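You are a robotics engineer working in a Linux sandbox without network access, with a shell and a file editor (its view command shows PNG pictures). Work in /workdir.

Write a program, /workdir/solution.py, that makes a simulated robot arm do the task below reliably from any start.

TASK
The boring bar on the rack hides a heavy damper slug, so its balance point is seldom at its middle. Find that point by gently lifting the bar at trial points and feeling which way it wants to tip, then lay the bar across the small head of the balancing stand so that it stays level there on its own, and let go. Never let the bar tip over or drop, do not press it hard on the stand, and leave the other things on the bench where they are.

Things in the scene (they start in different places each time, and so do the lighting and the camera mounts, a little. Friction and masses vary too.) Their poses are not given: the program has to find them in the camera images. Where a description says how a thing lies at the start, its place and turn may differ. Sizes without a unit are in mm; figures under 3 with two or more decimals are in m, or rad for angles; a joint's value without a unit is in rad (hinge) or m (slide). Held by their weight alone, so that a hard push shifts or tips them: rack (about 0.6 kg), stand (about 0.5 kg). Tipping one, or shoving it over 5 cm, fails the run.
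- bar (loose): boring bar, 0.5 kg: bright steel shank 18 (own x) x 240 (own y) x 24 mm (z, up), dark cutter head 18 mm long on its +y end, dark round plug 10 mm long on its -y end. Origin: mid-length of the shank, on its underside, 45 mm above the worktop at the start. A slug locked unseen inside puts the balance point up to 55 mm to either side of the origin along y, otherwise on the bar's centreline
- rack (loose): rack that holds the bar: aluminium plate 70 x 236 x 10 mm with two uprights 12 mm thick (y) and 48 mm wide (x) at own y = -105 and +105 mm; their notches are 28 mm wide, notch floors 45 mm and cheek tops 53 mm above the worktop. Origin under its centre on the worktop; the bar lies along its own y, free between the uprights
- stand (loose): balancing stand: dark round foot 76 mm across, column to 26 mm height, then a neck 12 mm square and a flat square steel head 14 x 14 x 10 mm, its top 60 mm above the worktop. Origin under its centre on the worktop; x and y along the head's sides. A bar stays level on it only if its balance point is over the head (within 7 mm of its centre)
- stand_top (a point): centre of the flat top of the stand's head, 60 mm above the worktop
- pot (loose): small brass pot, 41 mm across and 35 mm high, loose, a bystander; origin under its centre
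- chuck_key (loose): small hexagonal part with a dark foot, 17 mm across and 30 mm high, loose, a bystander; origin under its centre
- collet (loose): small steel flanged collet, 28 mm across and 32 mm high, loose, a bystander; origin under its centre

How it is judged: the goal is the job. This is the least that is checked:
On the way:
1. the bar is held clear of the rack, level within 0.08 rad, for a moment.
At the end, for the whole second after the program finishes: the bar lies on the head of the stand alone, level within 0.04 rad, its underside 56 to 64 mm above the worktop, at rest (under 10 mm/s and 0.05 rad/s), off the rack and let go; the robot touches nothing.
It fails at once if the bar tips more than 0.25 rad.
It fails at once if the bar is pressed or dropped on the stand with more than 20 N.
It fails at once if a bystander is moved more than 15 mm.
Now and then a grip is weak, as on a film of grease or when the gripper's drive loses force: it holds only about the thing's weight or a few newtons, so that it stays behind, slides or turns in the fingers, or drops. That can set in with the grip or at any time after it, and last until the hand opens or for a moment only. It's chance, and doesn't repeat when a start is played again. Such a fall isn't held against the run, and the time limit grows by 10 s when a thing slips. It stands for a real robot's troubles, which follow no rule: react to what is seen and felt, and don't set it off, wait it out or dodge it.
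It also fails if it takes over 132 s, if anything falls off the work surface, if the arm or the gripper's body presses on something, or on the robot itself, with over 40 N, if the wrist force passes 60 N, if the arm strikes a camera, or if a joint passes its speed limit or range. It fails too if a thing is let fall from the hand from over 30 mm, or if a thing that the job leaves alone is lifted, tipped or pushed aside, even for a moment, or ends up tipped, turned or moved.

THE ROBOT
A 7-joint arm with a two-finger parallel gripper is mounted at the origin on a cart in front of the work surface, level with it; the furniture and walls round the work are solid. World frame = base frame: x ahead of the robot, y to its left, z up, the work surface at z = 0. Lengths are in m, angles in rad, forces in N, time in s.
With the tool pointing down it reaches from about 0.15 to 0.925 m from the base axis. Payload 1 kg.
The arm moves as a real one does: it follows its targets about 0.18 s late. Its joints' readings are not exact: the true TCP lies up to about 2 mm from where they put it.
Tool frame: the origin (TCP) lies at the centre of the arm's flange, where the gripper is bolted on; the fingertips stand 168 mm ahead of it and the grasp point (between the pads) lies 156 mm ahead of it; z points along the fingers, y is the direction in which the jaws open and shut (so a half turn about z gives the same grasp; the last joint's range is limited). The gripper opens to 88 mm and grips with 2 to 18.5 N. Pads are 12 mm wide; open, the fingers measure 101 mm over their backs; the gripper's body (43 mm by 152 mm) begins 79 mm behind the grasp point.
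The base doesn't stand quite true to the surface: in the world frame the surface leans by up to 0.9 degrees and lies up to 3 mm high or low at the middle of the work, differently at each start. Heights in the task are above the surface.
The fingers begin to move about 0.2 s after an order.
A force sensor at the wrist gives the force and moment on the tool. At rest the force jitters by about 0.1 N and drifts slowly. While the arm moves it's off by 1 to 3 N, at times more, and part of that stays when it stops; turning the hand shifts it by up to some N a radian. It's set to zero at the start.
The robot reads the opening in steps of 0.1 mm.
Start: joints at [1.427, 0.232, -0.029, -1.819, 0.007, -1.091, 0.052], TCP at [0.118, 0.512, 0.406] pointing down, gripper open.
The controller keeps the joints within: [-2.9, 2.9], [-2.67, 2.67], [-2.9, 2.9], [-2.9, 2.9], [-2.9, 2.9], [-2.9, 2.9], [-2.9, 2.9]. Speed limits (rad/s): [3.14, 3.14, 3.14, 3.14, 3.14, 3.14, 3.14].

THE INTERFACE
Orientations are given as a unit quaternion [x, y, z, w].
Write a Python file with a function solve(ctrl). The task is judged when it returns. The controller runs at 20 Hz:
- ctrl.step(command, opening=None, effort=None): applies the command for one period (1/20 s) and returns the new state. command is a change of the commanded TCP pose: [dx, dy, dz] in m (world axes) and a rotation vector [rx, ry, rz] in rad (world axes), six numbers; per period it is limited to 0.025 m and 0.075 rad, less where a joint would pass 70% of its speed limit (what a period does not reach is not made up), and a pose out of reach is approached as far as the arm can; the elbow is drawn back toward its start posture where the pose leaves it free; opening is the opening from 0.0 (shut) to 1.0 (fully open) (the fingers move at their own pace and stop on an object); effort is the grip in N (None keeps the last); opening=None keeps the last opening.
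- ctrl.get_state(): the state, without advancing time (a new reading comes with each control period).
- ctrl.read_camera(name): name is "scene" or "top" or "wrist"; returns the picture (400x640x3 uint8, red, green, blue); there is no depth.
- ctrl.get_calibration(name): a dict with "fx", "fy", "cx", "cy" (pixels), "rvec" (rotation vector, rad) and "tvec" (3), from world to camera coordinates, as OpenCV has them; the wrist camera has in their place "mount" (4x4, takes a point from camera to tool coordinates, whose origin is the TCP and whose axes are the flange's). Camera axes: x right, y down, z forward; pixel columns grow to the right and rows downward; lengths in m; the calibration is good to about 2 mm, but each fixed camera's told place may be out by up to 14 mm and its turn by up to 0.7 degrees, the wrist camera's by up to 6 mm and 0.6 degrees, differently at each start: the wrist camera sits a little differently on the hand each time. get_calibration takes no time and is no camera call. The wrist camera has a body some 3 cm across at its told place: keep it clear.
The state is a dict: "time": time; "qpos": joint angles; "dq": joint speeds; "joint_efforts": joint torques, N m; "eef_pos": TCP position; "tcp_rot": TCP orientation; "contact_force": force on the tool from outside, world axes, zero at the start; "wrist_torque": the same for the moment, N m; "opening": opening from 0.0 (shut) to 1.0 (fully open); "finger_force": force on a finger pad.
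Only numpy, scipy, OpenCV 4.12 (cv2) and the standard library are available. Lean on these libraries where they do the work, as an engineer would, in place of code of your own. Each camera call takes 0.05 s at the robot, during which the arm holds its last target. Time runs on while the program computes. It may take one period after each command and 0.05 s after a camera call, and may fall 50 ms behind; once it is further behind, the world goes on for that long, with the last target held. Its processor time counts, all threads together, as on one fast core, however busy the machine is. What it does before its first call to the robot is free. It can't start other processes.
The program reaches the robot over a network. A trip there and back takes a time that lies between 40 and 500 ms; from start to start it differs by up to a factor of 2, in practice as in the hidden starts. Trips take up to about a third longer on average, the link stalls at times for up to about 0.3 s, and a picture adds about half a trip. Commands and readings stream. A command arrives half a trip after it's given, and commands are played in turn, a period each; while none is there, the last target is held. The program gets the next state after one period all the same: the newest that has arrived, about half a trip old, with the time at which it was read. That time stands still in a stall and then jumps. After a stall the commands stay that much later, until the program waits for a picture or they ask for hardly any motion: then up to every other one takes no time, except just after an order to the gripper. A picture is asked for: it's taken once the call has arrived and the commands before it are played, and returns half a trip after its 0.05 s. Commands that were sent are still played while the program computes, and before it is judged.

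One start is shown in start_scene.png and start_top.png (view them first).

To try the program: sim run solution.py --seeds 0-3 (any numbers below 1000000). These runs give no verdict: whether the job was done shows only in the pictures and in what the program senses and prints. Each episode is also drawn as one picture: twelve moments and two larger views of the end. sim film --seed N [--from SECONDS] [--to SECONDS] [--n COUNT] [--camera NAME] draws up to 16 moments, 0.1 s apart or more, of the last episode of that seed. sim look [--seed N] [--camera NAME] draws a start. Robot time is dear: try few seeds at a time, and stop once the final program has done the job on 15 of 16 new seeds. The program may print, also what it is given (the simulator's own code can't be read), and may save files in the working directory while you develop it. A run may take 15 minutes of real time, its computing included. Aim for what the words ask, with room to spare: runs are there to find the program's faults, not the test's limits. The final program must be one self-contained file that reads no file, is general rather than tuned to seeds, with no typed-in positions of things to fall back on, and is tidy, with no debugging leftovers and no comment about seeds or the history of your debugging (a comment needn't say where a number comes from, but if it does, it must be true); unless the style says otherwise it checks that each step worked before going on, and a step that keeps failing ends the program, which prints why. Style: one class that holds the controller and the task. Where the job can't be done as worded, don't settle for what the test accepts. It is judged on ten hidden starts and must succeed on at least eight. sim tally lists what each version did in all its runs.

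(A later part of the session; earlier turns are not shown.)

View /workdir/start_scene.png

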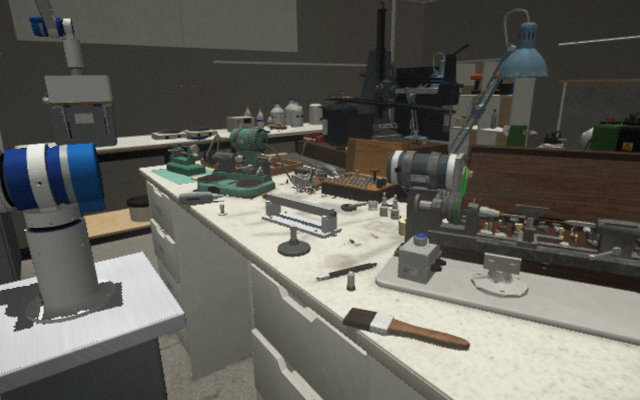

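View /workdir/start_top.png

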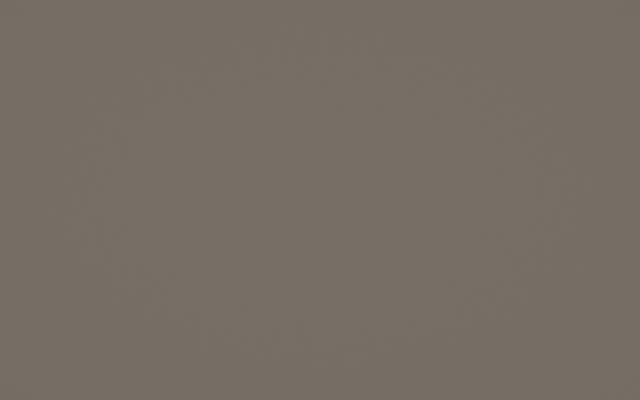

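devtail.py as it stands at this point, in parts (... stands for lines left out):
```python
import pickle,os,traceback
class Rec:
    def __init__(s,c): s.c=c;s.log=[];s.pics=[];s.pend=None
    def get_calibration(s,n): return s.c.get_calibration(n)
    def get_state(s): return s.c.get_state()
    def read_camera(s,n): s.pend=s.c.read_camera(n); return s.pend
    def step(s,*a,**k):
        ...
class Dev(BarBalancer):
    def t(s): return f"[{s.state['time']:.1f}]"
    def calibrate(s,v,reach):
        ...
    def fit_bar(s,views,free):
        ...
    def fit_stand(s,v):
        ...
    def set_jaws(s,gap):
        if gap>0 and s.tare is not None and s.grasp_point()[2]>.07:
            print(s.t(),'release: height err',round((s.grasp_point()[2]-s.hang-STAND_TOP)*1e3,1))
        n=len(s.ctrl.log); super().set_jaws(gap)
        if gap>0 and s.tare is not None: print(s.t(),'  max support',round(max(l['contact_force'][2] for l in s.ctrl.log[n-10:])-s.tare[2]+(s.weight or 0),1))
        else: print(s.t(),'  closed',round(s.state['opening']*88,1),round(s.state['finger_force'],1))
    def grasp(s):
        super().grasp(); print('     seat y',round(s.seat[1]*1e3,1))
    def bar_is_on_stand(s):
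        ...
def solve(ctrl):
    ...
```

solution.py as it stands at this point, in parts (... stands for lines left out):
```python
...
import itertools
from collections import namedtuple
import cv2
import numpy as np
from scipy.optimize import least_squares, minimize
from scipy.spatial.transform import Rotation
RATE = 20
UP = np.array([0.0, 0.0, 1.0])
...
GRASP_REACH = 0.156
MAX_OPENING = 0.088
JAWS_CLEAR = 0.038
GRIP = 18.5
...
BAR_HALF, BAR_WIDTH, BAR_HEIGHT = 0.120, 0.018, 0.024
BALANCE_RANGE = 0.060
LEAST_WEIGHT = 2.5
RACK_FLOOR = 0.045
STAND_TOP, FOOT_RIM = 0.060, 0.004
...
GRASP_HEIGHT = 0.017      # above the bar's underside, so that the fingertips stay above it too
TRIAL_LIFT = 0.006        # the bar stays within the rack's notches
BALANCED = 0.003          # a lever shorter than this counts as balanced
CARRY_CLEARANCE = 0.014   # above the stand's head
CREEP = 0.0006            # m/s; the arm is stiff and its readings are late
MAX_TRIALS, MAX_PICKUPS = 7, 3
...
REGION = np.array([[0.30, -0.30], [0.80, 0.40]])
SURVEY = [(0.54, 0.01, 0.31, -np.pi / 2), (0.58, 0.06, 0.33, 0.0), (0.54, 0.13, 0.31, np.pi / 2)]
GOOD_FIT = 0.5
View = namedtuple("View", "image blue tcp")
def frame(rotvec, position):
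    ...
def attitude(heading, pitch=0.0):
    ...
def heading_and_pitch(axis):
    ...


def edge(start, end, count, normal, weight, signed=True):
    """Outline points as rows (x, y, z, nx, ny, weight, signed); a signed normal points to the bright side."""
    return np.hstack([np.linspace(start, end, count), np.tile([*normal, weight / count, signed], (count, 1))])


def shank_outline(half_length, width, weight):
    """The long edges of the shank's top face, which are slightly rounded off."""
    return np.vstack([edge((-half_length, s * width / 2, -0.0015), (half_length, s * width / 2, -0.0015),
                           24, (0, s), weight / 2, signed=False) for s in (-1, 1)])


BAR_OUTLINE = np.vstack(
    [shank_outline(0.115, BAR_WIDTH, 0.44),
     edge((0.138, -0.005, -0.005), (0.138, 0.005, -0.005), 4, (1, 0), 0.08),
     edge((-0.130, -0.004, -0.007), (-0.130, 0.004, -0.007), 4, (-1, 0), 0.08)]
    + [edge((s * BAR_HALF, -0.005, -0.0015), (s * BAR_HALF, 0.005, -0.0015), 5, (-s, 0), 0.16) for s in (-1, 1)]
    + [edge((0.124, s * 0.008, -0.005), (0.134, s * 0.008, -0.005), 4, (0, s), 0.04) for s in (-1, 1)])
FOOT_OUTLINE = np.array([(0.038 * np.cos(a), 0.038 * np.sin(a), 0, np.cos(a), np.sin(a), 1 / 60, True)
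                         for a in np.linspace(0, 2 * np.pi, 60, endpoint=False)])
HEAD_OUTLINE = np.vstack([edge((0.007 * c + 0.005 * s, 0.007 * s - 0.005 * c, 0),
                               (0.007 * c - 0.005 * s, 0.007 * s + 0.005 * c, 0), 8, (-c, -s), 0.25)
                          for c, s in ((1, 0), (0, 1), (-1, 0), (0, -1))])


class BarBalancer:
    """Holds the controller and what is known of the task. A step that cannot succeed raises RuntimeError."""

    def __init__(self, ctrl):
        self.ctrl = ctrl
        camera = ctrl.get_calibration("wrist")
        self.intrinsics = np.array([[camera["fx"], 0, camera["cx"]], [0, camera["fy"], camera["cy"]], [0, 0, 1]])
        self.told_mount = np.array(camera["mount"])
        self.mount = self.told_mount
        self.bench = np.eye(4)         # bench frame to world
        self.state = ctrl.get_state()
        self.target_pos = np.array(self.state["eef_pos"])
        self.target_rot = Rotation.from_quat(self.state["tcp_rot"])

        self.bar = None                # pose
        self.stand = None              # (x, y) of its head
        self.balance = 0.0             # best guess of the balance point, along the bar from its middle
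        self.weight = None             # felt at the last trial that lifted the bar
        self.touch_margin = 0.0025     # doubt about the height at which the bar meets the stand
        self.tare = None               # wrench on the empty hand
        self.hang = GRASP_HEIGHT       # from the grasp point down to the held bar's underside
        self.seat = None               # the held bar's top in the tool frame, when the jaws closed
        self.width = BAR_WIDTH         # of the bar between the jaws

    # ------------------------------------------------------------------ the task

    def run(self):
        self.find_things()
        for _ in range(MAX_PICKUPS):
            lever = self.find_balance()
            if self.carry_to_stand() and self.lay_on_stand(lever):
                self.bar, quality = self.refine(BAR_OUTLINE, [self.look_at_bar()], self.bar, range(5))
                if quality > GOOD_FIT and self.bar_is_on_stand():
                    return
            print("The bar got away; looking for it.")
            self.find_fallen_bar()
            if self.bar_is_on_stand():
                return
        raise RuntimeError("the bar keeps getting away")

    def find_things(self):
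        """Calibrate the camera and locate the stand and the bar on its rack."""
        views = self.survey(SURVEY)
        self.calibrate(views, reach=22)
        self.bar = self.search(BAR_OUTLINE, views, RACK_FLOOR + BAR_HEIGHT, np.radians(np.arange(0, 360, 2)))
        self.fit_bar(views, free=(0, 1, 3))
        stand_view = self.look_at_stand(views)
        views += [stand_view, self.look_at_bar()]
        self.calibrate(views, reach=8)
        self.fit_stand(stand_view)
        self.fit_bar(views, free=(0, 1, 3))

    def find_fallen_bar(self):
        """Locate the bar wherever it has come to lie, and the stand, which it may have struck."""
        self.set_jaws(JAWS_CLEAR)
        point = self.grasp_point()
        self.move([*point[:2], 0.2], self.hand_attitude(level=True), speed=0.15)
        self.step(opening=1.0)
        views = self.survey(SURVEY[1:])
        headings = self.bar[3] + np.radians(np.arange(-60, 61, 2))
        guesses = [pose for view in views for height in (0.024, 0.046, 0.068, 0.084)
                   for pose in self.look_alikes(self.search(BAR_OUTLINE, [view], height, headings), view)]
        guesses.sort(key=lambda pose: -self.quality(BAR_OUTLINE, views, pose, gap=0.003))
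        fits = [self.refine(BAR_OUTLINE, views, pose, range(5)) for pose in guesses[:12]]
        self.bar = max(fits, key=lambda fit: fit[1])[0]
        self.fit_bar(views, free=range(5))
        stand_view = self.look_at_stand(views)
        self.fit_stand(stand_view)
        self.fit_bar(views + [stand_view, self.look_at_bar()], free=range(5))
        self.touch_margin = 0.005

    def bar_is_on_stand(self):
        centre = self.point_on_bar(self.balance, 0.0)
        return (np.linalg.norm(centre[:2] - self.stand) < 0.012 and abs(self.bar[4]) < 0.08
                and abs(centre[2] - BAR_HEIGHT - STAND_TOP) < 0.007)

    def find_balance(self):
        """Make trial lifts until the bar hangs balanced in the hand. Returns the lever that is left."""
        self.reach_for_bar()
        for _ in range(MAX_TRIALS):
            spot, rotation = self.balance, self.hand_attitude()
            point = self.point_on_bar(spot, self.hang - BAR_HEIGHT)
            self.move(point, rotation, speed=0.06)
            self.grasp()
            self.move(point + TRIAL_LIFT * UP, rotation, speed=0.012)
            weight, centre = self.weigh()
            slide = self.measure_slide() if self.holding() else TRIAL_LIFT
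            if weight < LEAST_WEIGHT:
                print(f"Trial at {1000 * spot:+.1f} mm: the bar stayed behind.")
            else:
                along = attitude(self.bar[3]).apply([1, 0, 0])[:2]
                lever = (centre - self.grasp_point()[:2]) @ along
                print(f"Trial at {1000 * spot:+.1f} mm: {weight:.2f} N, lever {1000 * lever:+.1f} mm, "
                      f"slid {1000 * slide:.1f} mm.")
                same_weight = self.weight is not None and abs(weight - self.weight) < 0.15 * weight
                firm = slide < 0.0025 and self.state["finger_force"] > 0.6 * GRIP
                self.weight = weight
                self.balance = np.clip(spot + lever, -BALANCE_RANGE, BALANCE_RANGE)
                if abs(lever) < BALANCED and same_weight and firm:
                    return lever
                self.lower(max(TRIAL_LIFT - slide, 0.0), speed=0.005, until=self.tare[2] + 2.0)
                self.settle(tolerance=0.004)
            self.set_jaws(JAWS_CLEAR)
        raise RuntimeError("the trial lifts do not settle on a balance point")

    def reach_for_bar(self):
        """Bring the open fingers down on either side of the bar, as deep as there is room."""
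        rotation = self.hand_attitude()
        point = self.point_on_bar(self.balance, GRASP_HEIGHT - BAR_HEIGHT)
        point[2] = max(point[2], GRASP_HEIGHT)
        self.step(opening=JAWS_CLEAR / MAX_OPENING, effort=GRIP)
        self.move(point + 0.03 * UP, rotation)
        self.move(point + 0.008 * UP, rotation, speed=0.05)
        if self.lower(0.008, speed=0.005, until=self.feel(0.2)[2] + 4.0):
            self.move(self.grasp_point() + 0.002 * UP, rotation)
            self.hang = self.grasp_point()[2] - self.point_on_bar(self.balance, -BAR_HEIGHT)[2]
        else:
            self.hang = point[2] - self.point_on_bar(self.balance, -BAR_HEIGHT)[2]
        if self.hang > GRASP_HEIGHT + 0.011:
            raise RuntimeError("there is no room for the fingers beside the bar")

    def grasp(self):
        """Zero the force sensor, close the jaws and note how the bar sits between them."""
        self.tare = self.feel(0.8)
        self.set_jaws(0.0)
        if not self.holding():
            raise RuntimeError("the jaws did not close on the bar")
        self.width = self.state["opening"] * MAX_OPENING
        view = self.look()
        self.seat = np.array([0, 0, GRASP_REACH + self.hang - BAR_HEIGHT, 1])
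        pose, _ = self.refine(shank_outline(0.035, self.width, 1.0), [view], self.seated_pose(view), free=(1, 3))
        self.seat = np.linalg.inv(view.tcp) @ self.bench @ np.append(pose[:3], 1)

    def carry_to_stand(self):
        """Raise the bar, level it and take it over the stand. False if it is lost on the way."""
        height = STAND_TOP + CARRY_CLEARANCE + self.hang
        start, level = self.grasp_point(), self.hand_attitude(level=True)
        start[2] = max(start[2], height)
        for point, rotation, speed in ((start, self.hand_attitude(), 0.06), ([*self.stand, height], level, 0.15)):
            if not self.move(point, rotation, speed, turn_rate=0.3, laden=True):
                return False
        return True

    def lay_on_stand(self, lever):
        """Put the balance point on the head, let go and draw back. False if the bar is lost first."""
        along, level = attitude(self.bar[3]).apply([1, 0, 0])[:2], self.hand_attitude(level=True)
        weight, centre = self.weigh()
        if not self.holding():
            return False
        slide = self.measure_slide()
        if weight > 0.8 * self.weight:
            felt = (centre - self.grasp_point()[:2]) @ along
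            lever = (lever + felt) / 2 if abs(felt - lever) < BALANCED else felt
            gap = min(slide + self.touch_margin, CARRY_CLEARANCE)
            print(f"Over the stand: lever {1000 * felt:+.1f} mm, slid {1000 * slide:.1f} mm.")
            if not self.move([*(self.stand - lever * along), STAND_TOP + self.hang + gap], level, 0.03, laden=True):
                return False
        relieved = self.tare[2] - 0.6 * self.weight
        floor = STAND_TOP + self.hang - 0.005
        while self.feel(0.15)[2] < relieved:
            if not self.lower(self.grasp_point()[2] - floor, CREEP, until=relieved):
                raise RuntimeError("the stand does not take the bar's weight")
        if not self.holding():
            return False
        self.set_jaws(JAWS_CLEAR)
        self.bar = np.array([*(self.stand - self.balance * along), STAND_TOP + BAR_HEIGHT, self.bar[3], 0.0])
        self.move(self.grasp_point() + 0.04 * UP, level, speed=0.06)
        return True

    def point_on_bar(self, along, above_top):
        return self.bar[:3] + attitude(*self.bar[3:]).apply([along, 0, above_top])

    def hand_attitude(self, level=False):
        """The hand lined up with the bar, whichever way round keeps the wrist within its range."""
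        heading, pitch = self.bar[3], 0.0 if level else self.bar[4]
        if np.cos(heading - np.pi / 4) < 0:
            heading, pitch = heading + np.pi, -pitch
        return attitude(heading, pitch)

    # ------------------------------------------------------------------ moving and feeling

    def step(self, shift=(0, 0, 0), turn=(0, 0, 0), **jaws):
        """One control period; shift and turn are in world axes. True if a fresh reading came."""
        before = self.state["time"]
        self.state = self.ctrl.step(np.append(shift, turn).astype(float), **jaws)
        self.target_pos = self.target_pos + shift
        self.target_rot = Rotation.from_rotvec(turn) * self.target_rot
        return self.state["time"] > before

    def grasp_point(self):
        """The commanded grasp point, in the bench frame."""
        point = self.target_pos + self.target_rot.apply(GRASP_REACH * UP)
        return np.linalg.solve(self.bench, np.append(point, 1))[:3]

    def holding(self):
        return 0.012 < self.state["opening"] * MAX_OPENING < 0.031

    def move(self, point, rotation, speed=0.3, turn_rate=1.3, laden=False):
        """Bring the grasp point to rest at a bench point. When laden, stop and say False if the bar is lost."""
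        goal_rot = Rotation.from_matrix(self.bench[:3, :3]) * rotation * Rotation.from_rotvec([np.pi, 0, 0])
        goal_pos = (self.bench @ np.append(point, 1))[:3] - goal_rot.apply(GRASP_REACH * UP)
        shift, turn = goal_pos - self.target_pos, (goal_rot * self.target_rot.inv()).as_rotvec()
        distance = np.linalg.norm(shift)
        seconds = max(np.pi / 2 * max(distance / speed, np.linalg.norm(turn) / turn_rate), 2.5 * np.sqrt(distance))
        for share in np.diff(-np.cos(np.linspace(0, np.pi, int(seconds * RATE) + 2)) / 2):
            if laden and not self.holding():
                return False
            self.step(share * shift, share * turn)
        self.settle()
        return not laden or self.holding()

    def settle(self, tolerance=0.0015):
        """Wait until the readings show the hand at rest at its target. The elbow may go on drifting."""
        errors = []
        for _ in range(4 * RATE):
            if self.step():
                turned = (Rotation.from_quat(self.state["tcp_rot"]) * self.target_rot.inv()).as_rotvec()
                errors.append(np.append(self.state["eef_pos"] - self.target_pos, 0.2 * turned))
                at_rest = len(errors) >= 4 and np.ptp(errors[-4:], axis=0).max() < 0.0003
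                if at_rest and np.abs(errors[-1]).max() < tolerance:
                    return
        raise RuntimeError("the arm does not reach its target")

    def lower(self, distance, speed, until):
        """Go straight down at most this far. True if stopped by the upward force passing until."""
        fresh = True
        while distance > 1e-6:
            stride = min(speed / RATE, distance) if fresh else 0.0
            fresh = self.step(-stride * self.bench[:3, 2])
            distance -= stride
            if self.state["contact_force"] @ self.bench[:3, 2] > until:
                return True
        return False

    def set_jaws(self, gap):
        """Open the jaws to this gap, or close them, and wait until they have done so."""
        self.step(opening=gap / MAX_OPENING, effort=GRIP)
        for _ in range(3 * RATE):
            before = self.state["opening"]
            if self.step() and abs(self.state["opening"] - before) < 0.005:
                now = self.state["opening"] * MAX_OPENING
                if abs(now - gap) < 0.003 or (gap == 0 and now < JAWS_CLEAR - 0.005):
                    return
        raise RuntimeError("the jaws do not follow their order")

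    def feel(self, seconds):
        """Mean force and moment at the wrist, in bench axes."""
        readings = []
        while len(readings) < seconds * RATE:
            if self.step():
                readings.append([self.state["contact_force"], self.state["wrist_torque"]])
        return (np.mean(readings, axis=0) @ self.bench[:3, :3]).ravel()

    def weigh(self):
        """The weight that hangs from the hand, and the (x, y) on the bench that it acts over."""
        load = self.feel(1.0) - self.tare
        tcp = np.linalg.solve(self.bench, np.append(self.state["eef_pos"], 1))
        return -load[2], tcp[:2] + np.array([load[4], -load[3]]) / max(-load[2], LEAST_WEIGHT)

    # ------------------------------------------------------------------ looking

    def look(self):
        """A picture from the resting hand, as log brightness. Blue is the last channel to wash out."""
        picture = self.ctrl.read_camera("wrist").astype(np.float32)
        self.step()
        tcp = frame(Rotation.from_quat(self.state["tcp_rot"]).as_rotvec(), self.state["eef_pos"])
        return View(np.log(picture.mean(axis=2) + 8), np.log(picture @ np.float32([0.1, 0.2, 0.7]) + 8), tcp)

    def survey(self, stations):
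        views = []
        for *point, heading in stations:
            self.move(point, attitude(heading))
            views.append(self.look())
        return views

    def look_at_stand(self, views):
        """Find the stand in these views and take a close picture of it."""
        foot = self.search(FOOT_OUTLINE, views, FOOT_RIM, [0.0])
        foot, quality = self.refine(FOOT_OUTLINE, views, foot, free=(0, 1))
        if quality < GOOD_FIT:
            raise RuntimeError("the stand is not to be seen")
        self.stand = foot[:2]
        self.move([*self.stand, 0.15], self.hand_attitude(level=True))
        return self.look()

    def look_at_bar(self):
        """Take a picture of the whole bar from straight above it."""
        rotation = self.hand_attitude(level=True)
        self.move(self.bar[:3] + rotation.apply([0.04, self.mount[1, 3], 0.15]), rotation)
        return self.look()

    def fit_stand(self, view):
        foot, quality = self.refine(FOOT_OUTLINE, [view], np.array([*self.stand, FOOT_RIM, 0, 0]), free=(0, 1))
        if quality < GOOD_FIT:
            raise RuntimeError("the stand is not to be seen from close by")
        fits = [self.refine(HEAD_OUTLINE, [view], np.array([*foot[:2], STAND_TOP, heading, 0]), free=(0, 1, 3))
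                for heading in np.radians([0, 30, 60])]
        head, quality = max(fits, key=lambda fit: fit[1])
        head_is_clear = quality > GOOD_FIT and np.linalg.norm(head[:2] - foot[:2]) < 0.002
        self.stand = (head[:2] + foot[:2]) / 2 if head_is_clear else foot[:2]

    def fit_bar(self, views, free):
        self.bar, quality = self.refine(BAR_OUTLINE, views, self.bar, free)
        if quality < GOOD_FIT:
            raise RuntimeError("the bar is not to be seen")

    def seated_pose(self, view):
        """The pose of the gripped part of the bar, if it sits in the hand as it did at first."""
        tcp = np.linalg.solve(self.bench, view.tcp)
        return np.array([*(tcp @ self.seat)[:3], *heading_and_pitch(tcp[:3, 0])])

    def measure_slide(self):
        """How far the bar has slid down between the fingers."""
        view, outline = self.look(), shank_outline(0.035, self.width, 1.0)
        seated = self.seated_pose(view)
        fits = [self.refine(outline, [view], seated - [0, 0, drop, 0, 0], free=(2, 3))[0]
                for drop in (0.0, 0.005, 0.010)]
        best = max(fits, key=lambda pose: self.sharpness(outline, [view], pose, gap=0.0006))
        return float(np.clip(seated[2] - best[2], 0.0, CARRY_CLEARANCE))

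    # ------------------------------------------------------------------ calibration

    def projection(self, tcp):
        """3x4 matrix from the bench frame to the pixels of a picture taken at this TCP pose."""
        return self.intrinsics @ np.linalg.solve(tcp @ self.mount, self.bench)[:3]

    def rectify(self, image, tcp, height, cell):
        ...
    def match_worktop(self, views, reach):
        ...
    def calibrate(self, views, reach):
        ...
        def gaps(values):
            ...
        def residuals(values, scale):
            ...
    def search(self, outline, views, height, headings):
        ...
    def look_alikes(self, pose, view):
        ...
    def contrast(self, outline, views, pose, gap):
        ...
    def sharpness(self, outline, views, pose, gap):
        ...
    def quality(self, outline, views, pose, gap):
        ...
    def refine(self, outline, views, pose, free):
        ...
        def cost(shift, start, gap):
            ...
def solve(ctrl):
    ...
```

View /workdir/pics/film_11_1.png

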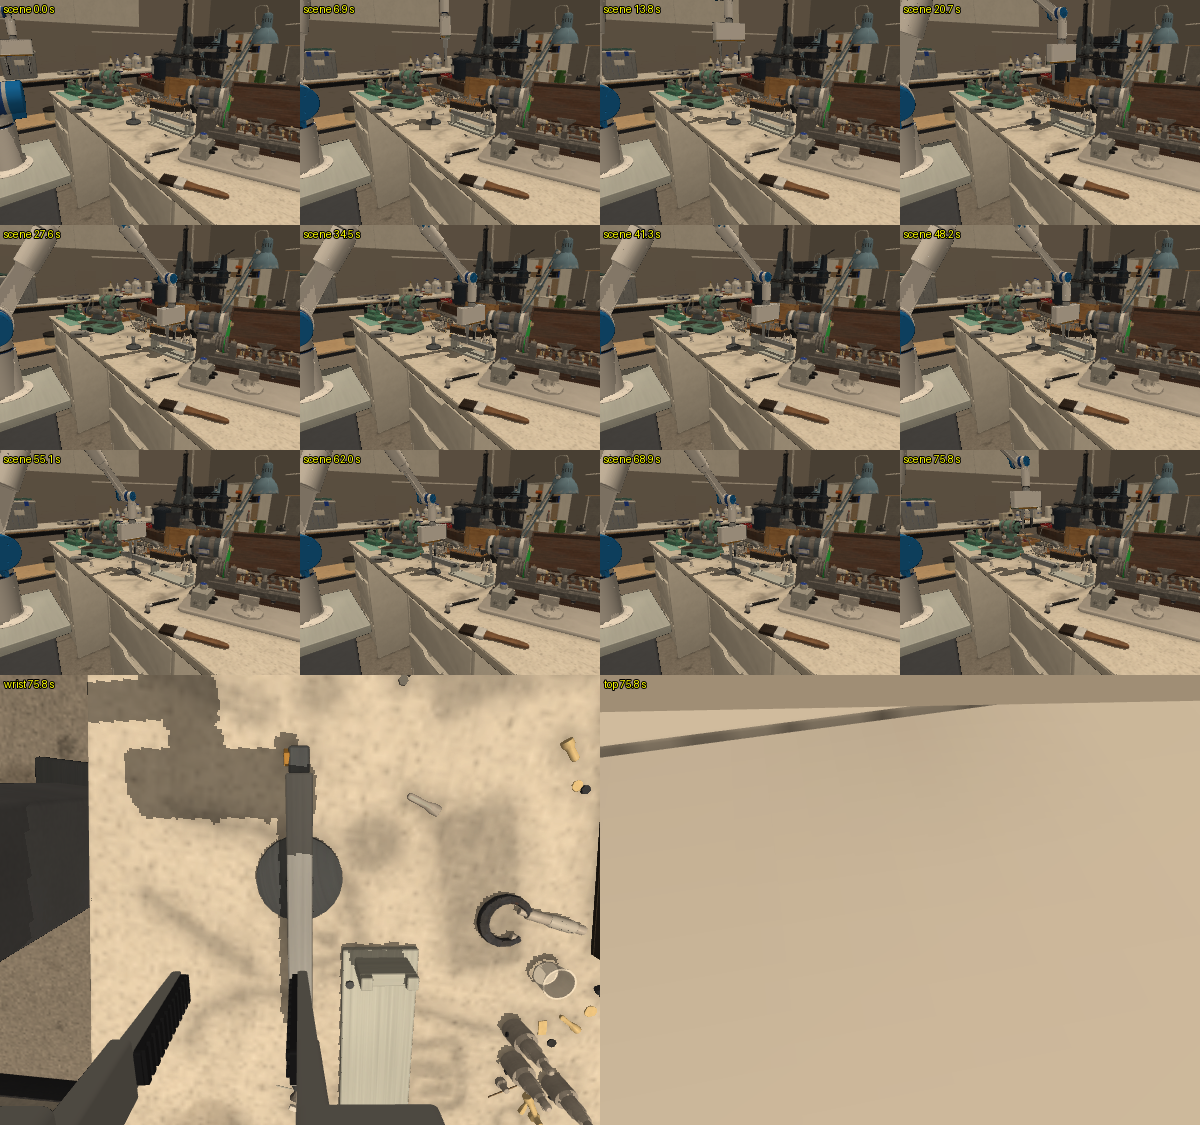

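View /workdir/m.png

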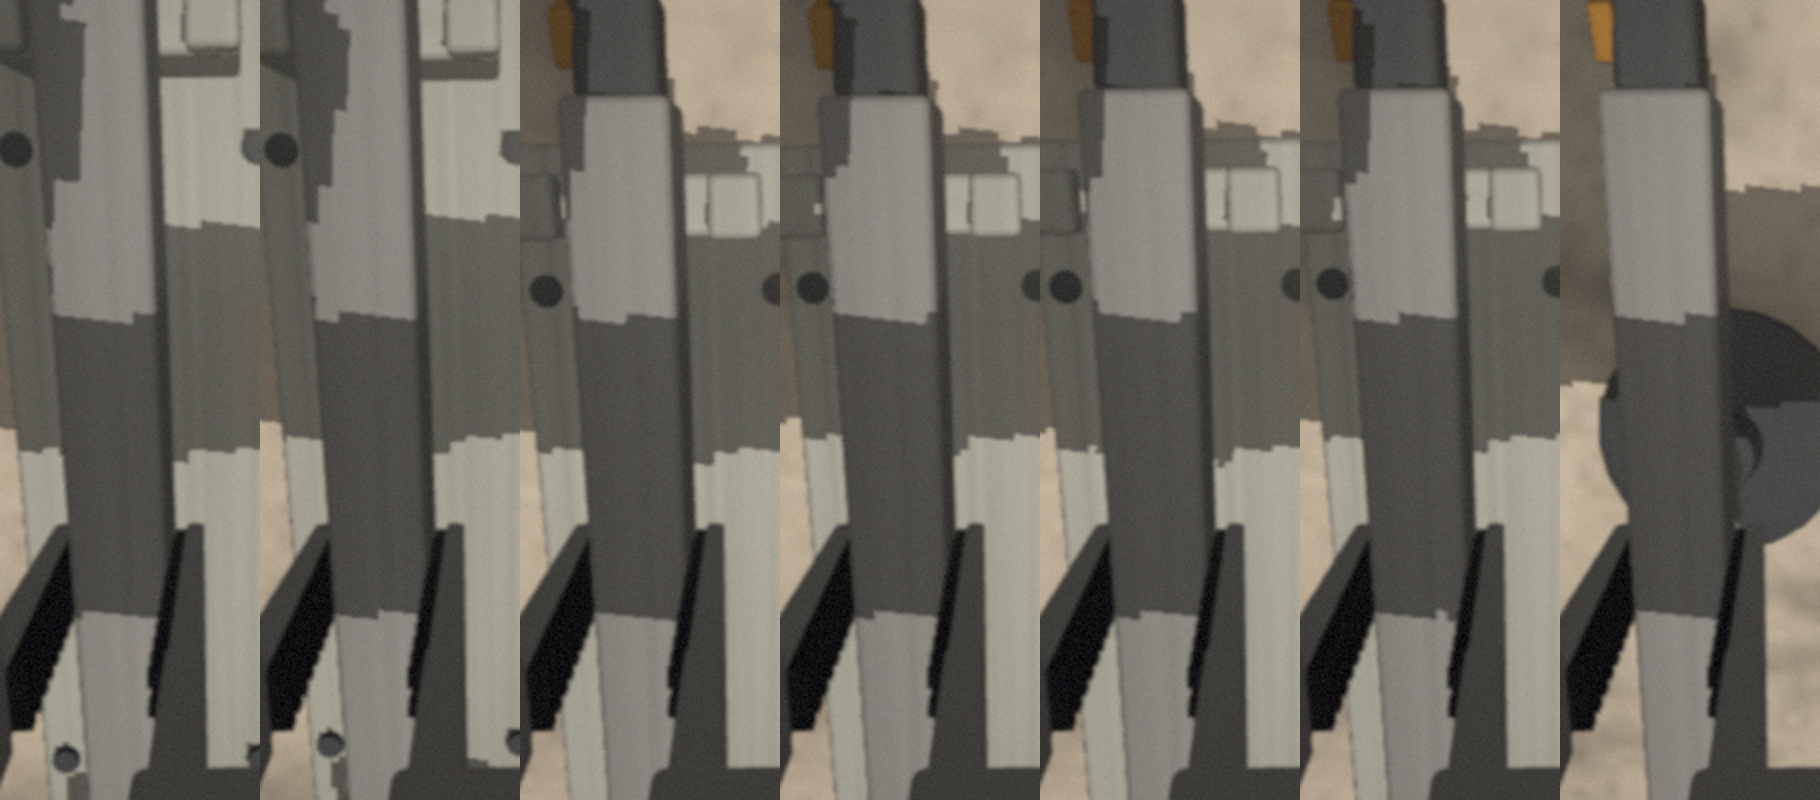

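```bash
cd /workdir; python3 - <<'E'
s=open('solution.py').read()
a=s.index('    def seated_pose(');b=s.index('    # ------------------------------------------------------------------ calibration')
s=s[:a]+'''    def edge_profile(self, view, slide):
        """Edge strength across the gripped part of the bar, supposing it has slid down this far."""
        along, across = np.meshgrid(np.linspace(-0.04, 0.04, 40), np.linspace(-0.014, 0.014, 113))
        top = np.full_like(along, GRASP_REACH + self.hang - BAR_HEIGHT + slide)
        camera = self.intrinsics @ np.linalg.inv(self.mount)[:3]
        pixels = cv2.perspectiveTransform(np.dstack([along, across, top]), camera).astype(np.float32)
        strip = cv2.remap(view.image, pixels, None, cv2.INTER_LINEAR, borderMode=cv2.BORDER_REPLICATE)
        return np.median(np.sqrt(np.abs(strip[2:] - strip[:-2])), axis=1)

    def measure_slide(self):
        """How far the bar has slid down between the fingers since they closed."""
        view = self.look()
        return max(np.arange(0, CARRY_CLEARANCE, 0.0005),
                   key=lambda slide: np.corrcoef(self.edge_profile(view, slide), self.seated)[0, 1])

'''+s[b:]
a=s.index('        self.width = self.state["opening"] * MAX');b=s.index('    def carry_to_stand')
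s=s[:a]+'        self.seated = self.edge_profile(self.look(), 0.0)\n\n'+s[b:]
a=s.index('        self.seat = None');b=s.index('\n    # ------------------------------------------------------------------ the task')
s=s[:a]+"        self.seated = None             # how the bar looked in the hand when the jaws closed\n"+s[b:]
a=s.index('def shank_outline');b=s.index('FOOT_OUTLINE =')
s=s[:a]+'''# The shank's top face, whose edges are slightly rounded off, and the dark plug and cutter head
BAR_OUTLINE = np.vstack(
    [edge((-0.115, s * BAR_WIDTH / 2, -0.0015), (0.115, s * BAR_WIDTH / 2, -0.0015), 24, (0, s), 0.22, signed=False)
     for s in (-1, 1)]
    + [edge((s * BAR_HALF, -0.005, -0.0015), (s * BAR_HALF, 0.005, -0.0015), 5, (-s, 0), 0.16) for s in (-1, 1)]
    + [edge((0.124, s * 0.008, -0.005), (0.134, s * 0.008, -0.005), 4, (0, s), 0.04) for s in (-1, 1)]
    + [edge((0.138, -0.005, -0.005), (0.138, 0.005, -0.005), 4, (1, 0), 0.08),
       edge((-0.130, -0.004, -0.007), (-0.130, 0.004, -0.007), 4, (-1, 0), 0.08)])
'''+s[b:]
s=s.replace('''        rotation = self.hand_attitude(level=True)
        self.move(self.bar[:3] +''','''        rotation = self.hand_attitude(level=True)
        self.step(opening=1.0)
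        self.move(self.bar[:3] +''')
open('solution.py','w').write(s)
t=open('devtail.py').read()
t=t.replace('''    def grasp(s):
        super().grasp(); print('     seat y',round(s.seat[1]*1e3,1))
''','')
open('devtail.py','w').write(t)
open('hook1.py','w').write(t.replace('#HOOK','''    first=True
    def find_balance(s):
        if s.first:
            s.reach_for_bar(); p=s.grasp_point(); R=s.hand_attitude(); s.grasp()
            for d in (.003,.007):
                s.set_jaws(JAWS_CLEAR); s.move(p+d*UP,R); s.set_jaws(0); print('true',d,'measured',s.measure_slide())
            s.set_jaws(JAWS_CLEAR)
        return super().find_balance()
    def carry_to_stand(s):
        if s.first:
            s.first=False; g=s.grasp_point(); h=STAND_TOP+CARRY_CLEARANCE+s.hang
            s.move([*g[:2],h],s.hand_attitude(),.06); q=g[:2]+.55*(s.stand-g[:2]); s.move([*q,h],s.hand_attitude(),.15)
            s.move([*q,s.hang+.026],s.hand_attitude(),.06); s.set_jaws(JAWS_CLEAR); return False
        return super().carry_to_stand()
'''))
E
cat > t3.py <<'E'
import pickle,sys
from solution import *
class C:
    def __init__(s,D): s.D=D;s.i=0
    def get_calibration(s,n): return s.D['cal'][n]
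    def get_state(s): return s.D['log'][0]
    def read_camera(s,n): return s.D['pics'][s.i][1]
    def step(s,*a,**k): return s.D['pics'][s.i][2]
def load(n):
    D=pickle.load(open(f'd/{n}.pkl','rb'));c=C(D);b=BarBalancer(c);V=[]
    for c.i in range(len(D['pics'])): V.append(b.look())
    return D,c,b,V
if __name__=='__main__':
  for n in sys.argv[1:]:
    D,c,b,V=load(n);b.calibrate(V[:5],22)
    K=[k for k,p in enumerate(D['pics']) if p[2]['opening']<.25]
    for r in K:
        b.seated=b.edge_profile(V[r],0);o=[]
        for c.i in K: s=b.measure_slide();o.append(f"{s*1e3:.1f}({np.corrcoef(b.edge_profile(V[c.i],s),b.seated)[0,1]:.2f})")
        print(n,r,*o)
E
python3 t3.py r90222 r55861 r61039 b1; cat solution.py hook1.py > droptest.py; sim run droptest.py --seeds 4
```

```text
r90222 5 0.0(1.00) 0.0(0.95) 0.0(0.94) 0.0(0.94) 0.0(0.96) 0.0(0.93) 0.0(0.91)
r90222 6 0.0(0.95) 0.0(1.00) 0.0(0.93) 0.0(0.94) 0.0(0.95) 0.0(0.94) 0.0(0.88)
r90222 7 0.0(0.94) 0.5(0.94) 0.0(1.00) 0.0(0.96) 0.0(0.96) 0.0(0.97) 0.0(0.90)
r90222 8 0.0(0.94) 0.5(0.95) 0.0(0.96) 0.0(1.00) 0.0(0.96) 0.0(0.97) 0.0(0.87)
r90222 9 0.0(0.96) 0.0(0.95) 0.0(0.96) 0.0(0.96) 0.0(1.00) 0.0(0.96) 0.0(0.91)
r90222 10 0.0(0.93) 0.5(0.94) 0.0(0.97) 0.0(0.97) 0.0(0.96) 0.0(1.00) 0.0(0.88)
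r90222 11 0.0(0.91) 0.0(0.88) 0.0(0.90) 0.0(0.87) 0.0(0.91) 0.0(0.88) 0.0(1.00)
r55861 5 0.0(1.00) 0.0(0.99) 0.0(0.99) 0.5(0.99) 0.5(0.88)
r55861 6 0.0(0.99) 0.0(1.00) 0.0(0.99) 0.0(0.99) 0.5(0.88)
r55861 7 0.0(0.99) 0.0(0.99) 0.0(1.00) 0.0(0.99) 0.5(0.88)
r55861 8 0.0(0.99) 0.5(0.99) 0.0(0.99) 0.0(1.00) 0.5(0.87)
r55861 9 0.0(0.87) 0.0(0.87) 0.0(0.87) 0.0(0.86) 0.0(1.00)
r61039 5 0.0(1.00) 0.0(0.94) 0.0(0.97) 0.0(0.96) 0.5(0.89)
r61039 6 0.5(0.95) 0.0(1.00) 0.5(0.96) 0.0(0.96) 0.5(0.91)
r61039 7 0.5(0.97) 0.0(0.96) 0.0(1.00) 0.0(0.96) 0.5(0.88)
r61039 8 0.5(0.96) 0.0(0.96) 0.5(0.97) 0.0(1.00) 0.5(0.89)
r61039 9 0.0(0.88) 0.0(0.90) 0.0(0.87) 0.0(0.88) 0.0(1.00)
b1 5 0.0(1.00) 0.5(0.96) 1.0(0.96) 0.5(0.96) 1.0(0.97) 0.5(0.96) 0.5(0.89) 0.0(0.88)
b1 6 0.0(0.96) 0.0(1.00) 0.0(0.97) 0.5(0.98) 0.0(0.97) 0.0(0.97) 0.0(0.92) 0.0(0.91)
b1 7 0.0(0.95) 0.0(0.97) 0.0(1.00) 0.5(0.98) 0.0(0.97) 0.0(0.98) 0.0(0.91) 0.0(0.90)
b1 8 0.0(0.96) 0.0(0.97) 0.0(0.98) 0.0(1.00) 0.0(0.97) 0.0(0.98) 0.0(0.89) 0.0(0.89)
b1 9 0.0(0.96) 0.0(0.97) 0.5(0.98) 0.5(0.97) 0.0(1.00) 0.0(0.98) 0.0(0.91) 0.0(0.91)
b1 10 0.0(0.94) 0.0(0.97) 0.0(0.98) 0.5(0.98) 0.0(0.98) 0.0(1.00) 0.0(0.91) 0.0(0.91)
b1 11 0.0(0.88) 0.0(0.92) 0.0(0.91) 1.0(0.92) 0.0(0.91) 1.0(0.91) 0.0(1.00) 0.0(0.97)
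b1 12 0.5(0.88) 0.0(0.91) 0.5(0.91) 1.0(0.92) 0.5(0.91) 0.0(0.91) 0.0(0.97) 0.0(1.00)
seed 4: ran (116.42 s, 3.08 s of it while the program computed)
  peaks (forces smoothed over 0.04 s; joint_speed as a share of its limit): {'wrist_N': 5.28, 'joint_speed': 0.41}
  printed:
    [12.1] bar [0.4254 0.0359 0.069  1.5434 0.    ] 0.64
    [18.5] cal [-0.4  0.4  0.7] [ 2.9 -2.  12.4] [7.5 3.6]
    [18.5] stand [ 0.6351 -0.0371] [-0.1 -2.5]
    [18.5] bar [0.4236 0.0353 0.069  1.5344 0.    ] 0.81
    [25.7]   closed 17.8 18.5
    [27.1]   max support 2.3
    [28.8]   closed 17.8 18.5
    true 0.003 measured 0.003
    [30.2]   max support 0.1
    [31.8]   closed 17.8 18.5
    true 0.007 measured 0.006500000000000001
    [33.2]   max support 0.0
    [39.9]   closed 17.8 18.5
    Trial at +0.0 mm: 5.10 N, lever +29.4 mm, slid 0.0 mm.
    [46.1]   max support 5.2
    [49.2]   closed 17.8 18.5
    Trial at +29.4 mm: 5.27 N, lever +0.3 mm, slid 0.0 mm.
    [59.0]   max support 5.9
    The bar got away; looking for it.
    [59.1]   max support 5.9
    [68.4] bar [ 0.546  -0.0206  0.0224  1.5241  0.0052] 0.88
    [73.0] stand [ 0.6354 -0.0369] [ 0.2 -0.3]
    [75.6] bar [ 0.5461 -0.0209  0.0218  1.5266  0.0094] 0.86
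    [75.6] final [ 41.8  90.  -62.5] 0.009
    [82.7]   closed 17.8 18.5
    Trial at +29.8 mm: 5.14 N, lever -0.5 mm, slid 0.5 mm.
    Over the stand: lever +0.7 mm, slid 1.5 mm.
    [109.8] release: height err -3.1
    [110.7]   max support 6.0
    [114.8] final [-0.5  1.1 -2.8] 0.012
    DONE
    r99396
seed 4 drawn, picture: /workdir/pics/film_12_4.png
1 run
```

```bash
cd /workdir; cat > t4.py <<'E'
from t3 import *
np.set_printoptions(precision=1,suppress=True,linewidth=200)
for n in sys.argv[1:]:
    D,c,b,V=load(n);b.calibrate(V[:5],22);V5=V[:5]
    p=b.search(BAR_OUTLINE,V5,.069,np.radians(np.arange(0,360,2)))
    for hw,hl,z in ((.009,.12,-.0015),(.0085,.1195,-.0015),(.0085,.1195,-.002),(.008,.119,-.001)):
        O=BAR_OUTLINE.copy();O[:48,1]*=hw/.009;O[48:58,0]*=hl/.12;O[:58,2]=z
        r,q=b.refine(O,V5,p,range(5));r1,q1=b.refine(O,V5[4:],r,range(5))
        print(n,hw,(r[[2,4]]-[.069,0])*1e3,round(q,2),round(b.sharpness(O,V5,r,.0006),2),(r1[[2,4]]-[.069,0])*1e3,round(q1,2))
E
python3 t4.py r90222 r55861 r61039 r99396
```

View /workdir/pics/film_12_4.png

```text
r90222 0.009 [-1.2  7.5] 0.81 4.23 [-3.8 24. ] 0.96
r90222 0.0085 [-0.7  9. ] 0.77 4.05 [-4.6 38.2] 0.93
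r90222 0.0085 [-0.2  8.5] 0.77 3.98 [-4.2 39.5] 0.93
r90222 0.008 [-0.6 14. ] 0.77 3.92 [-2.4 25.4] 0.89
r55861 0.009 [-0.2  4.3] 0.88 6.21 [-5.  44.3] 0.96
r55861 0.0085 [-0.3 11.1] 0.88 5.84 [-3.9 43.5] 0.95
r55861 0.0085 [ 0.1 10.9] 0.88 5.75 [-2.9 39.5] 0.95
r55861 0.008 [-0.5 12.4] 0.82 5.42 [-3.9 46.6] 0.86
r61039 0.009 [-0.6 13.5] 0.87 5.43 [-3.4 35.8] 0.89
r61039 0.0085 [-0.6 22.3] 0.86 5.25 [-3.7 49.9] 0.92
r61039 0.0085 [-0.2 23.9] 0.86 5.23 [-4.4 60.4] 0.92
r61039 0.008 [-0.2 25.3] 0.84 4.88 [-4.3 62. ] 0.83
r99396 0.009 [-0.  -3.6] 0.82 5.16 [-2.  13.7] 0.94
r99396 0.0085 [ 0.4 -0.2] 0.81 5.0 [-2.3 21.7] 0.91
r99396 0.0085 [0.9 0.2] 0.8 4.95 [-0.9 10.6] 0.91
r99396 0.008 [0.  4.7] 0.79 4.73 [-1.1 12.3] 0.91
```

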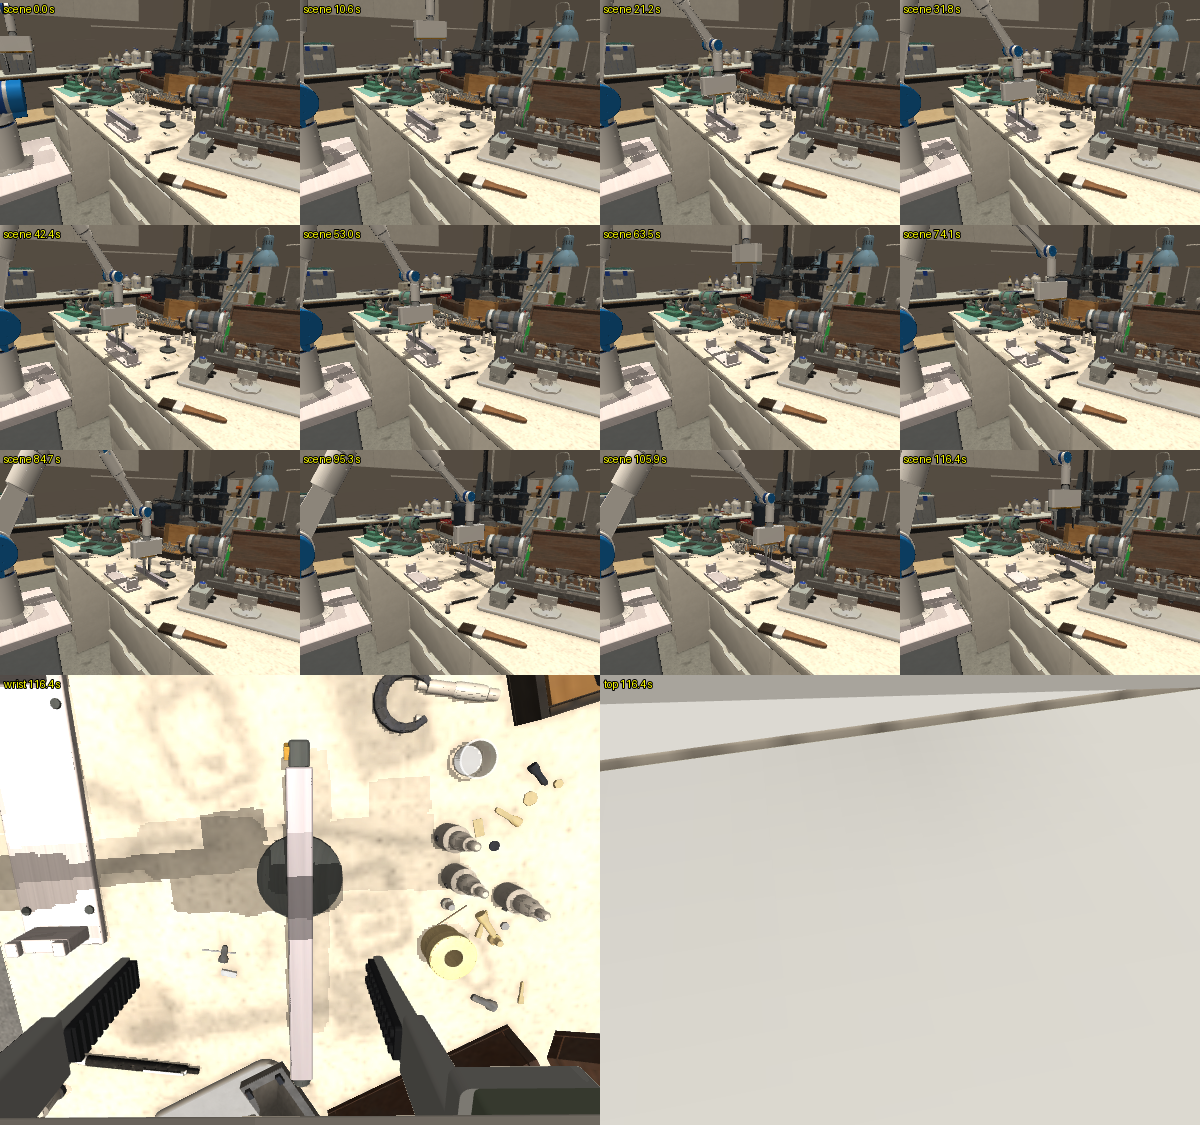

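```bash
cd /workdir; cat > t5.py <<'E'
from t3 import *
import solution
D,c,b,V=load('r99396');b.calibrate(V[:5],22)
D2,c2,b2,V2=load('r90222');b2.calibrate(V2[:5],22)
solution.REGION[:]=[[.35,-.4],[.85,.5]]
out=[]
for bb,DD,VV,k in ((b,D,V,1),(b,D,V,-1),(b2,D2,V2,1),(b2,D2,V2,4)):
    im=cv2.warpPerspective(DD['pics'][k][1][...,::-1],bb.rectify(VV[k].image,VV[k].tcp,.06,.001)[1],(500,900),flags=cv2.WARP_INVERSE_MAP|1).copy()
    for y in range(0,900,100): cv2.line(im,(0,y),(500,y),(0,0,255));cv2.putText(im,f'{y/1000-.4:.1f}',(0,y+12),0,.5,(0,0,255))
    for x in range(50,500,100): cv2.line(im,(x,0),(x,900),(0,0,255));cv2.putText(im,f'{x/1000+.35:.1f}',(x,890),0,.5,(0,0,255))
    out.append(im)
cv2.imwrite('m.png',np.hstack(out))
E
python3 t5.py; rm pics/look_*; for s in $(seq 20 49); do sim look --seed $s --camera scene; done > looks.txt; python3 -c "
import cv2,numpy as np
F=[l.split()[-1] for l in open('looks.txt')]
I=[cv2.resize(cv2.imread(f)[165:300,200:440],None,fx=1.6,fy=1.6,interpolation=cv2.INTER_CUBIC) for f in F]
for i,m in enumerate(I): cv2.putText(m,str(20+i),(5,205),0,.8,(0,0,255),2)
cv2.imwrite('m2.png',np.vstack([np.hstack(I[i:i+5]) for i in range(0,30,5)]))"
```

View /workdir/m.png

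View /workdir/m2.png

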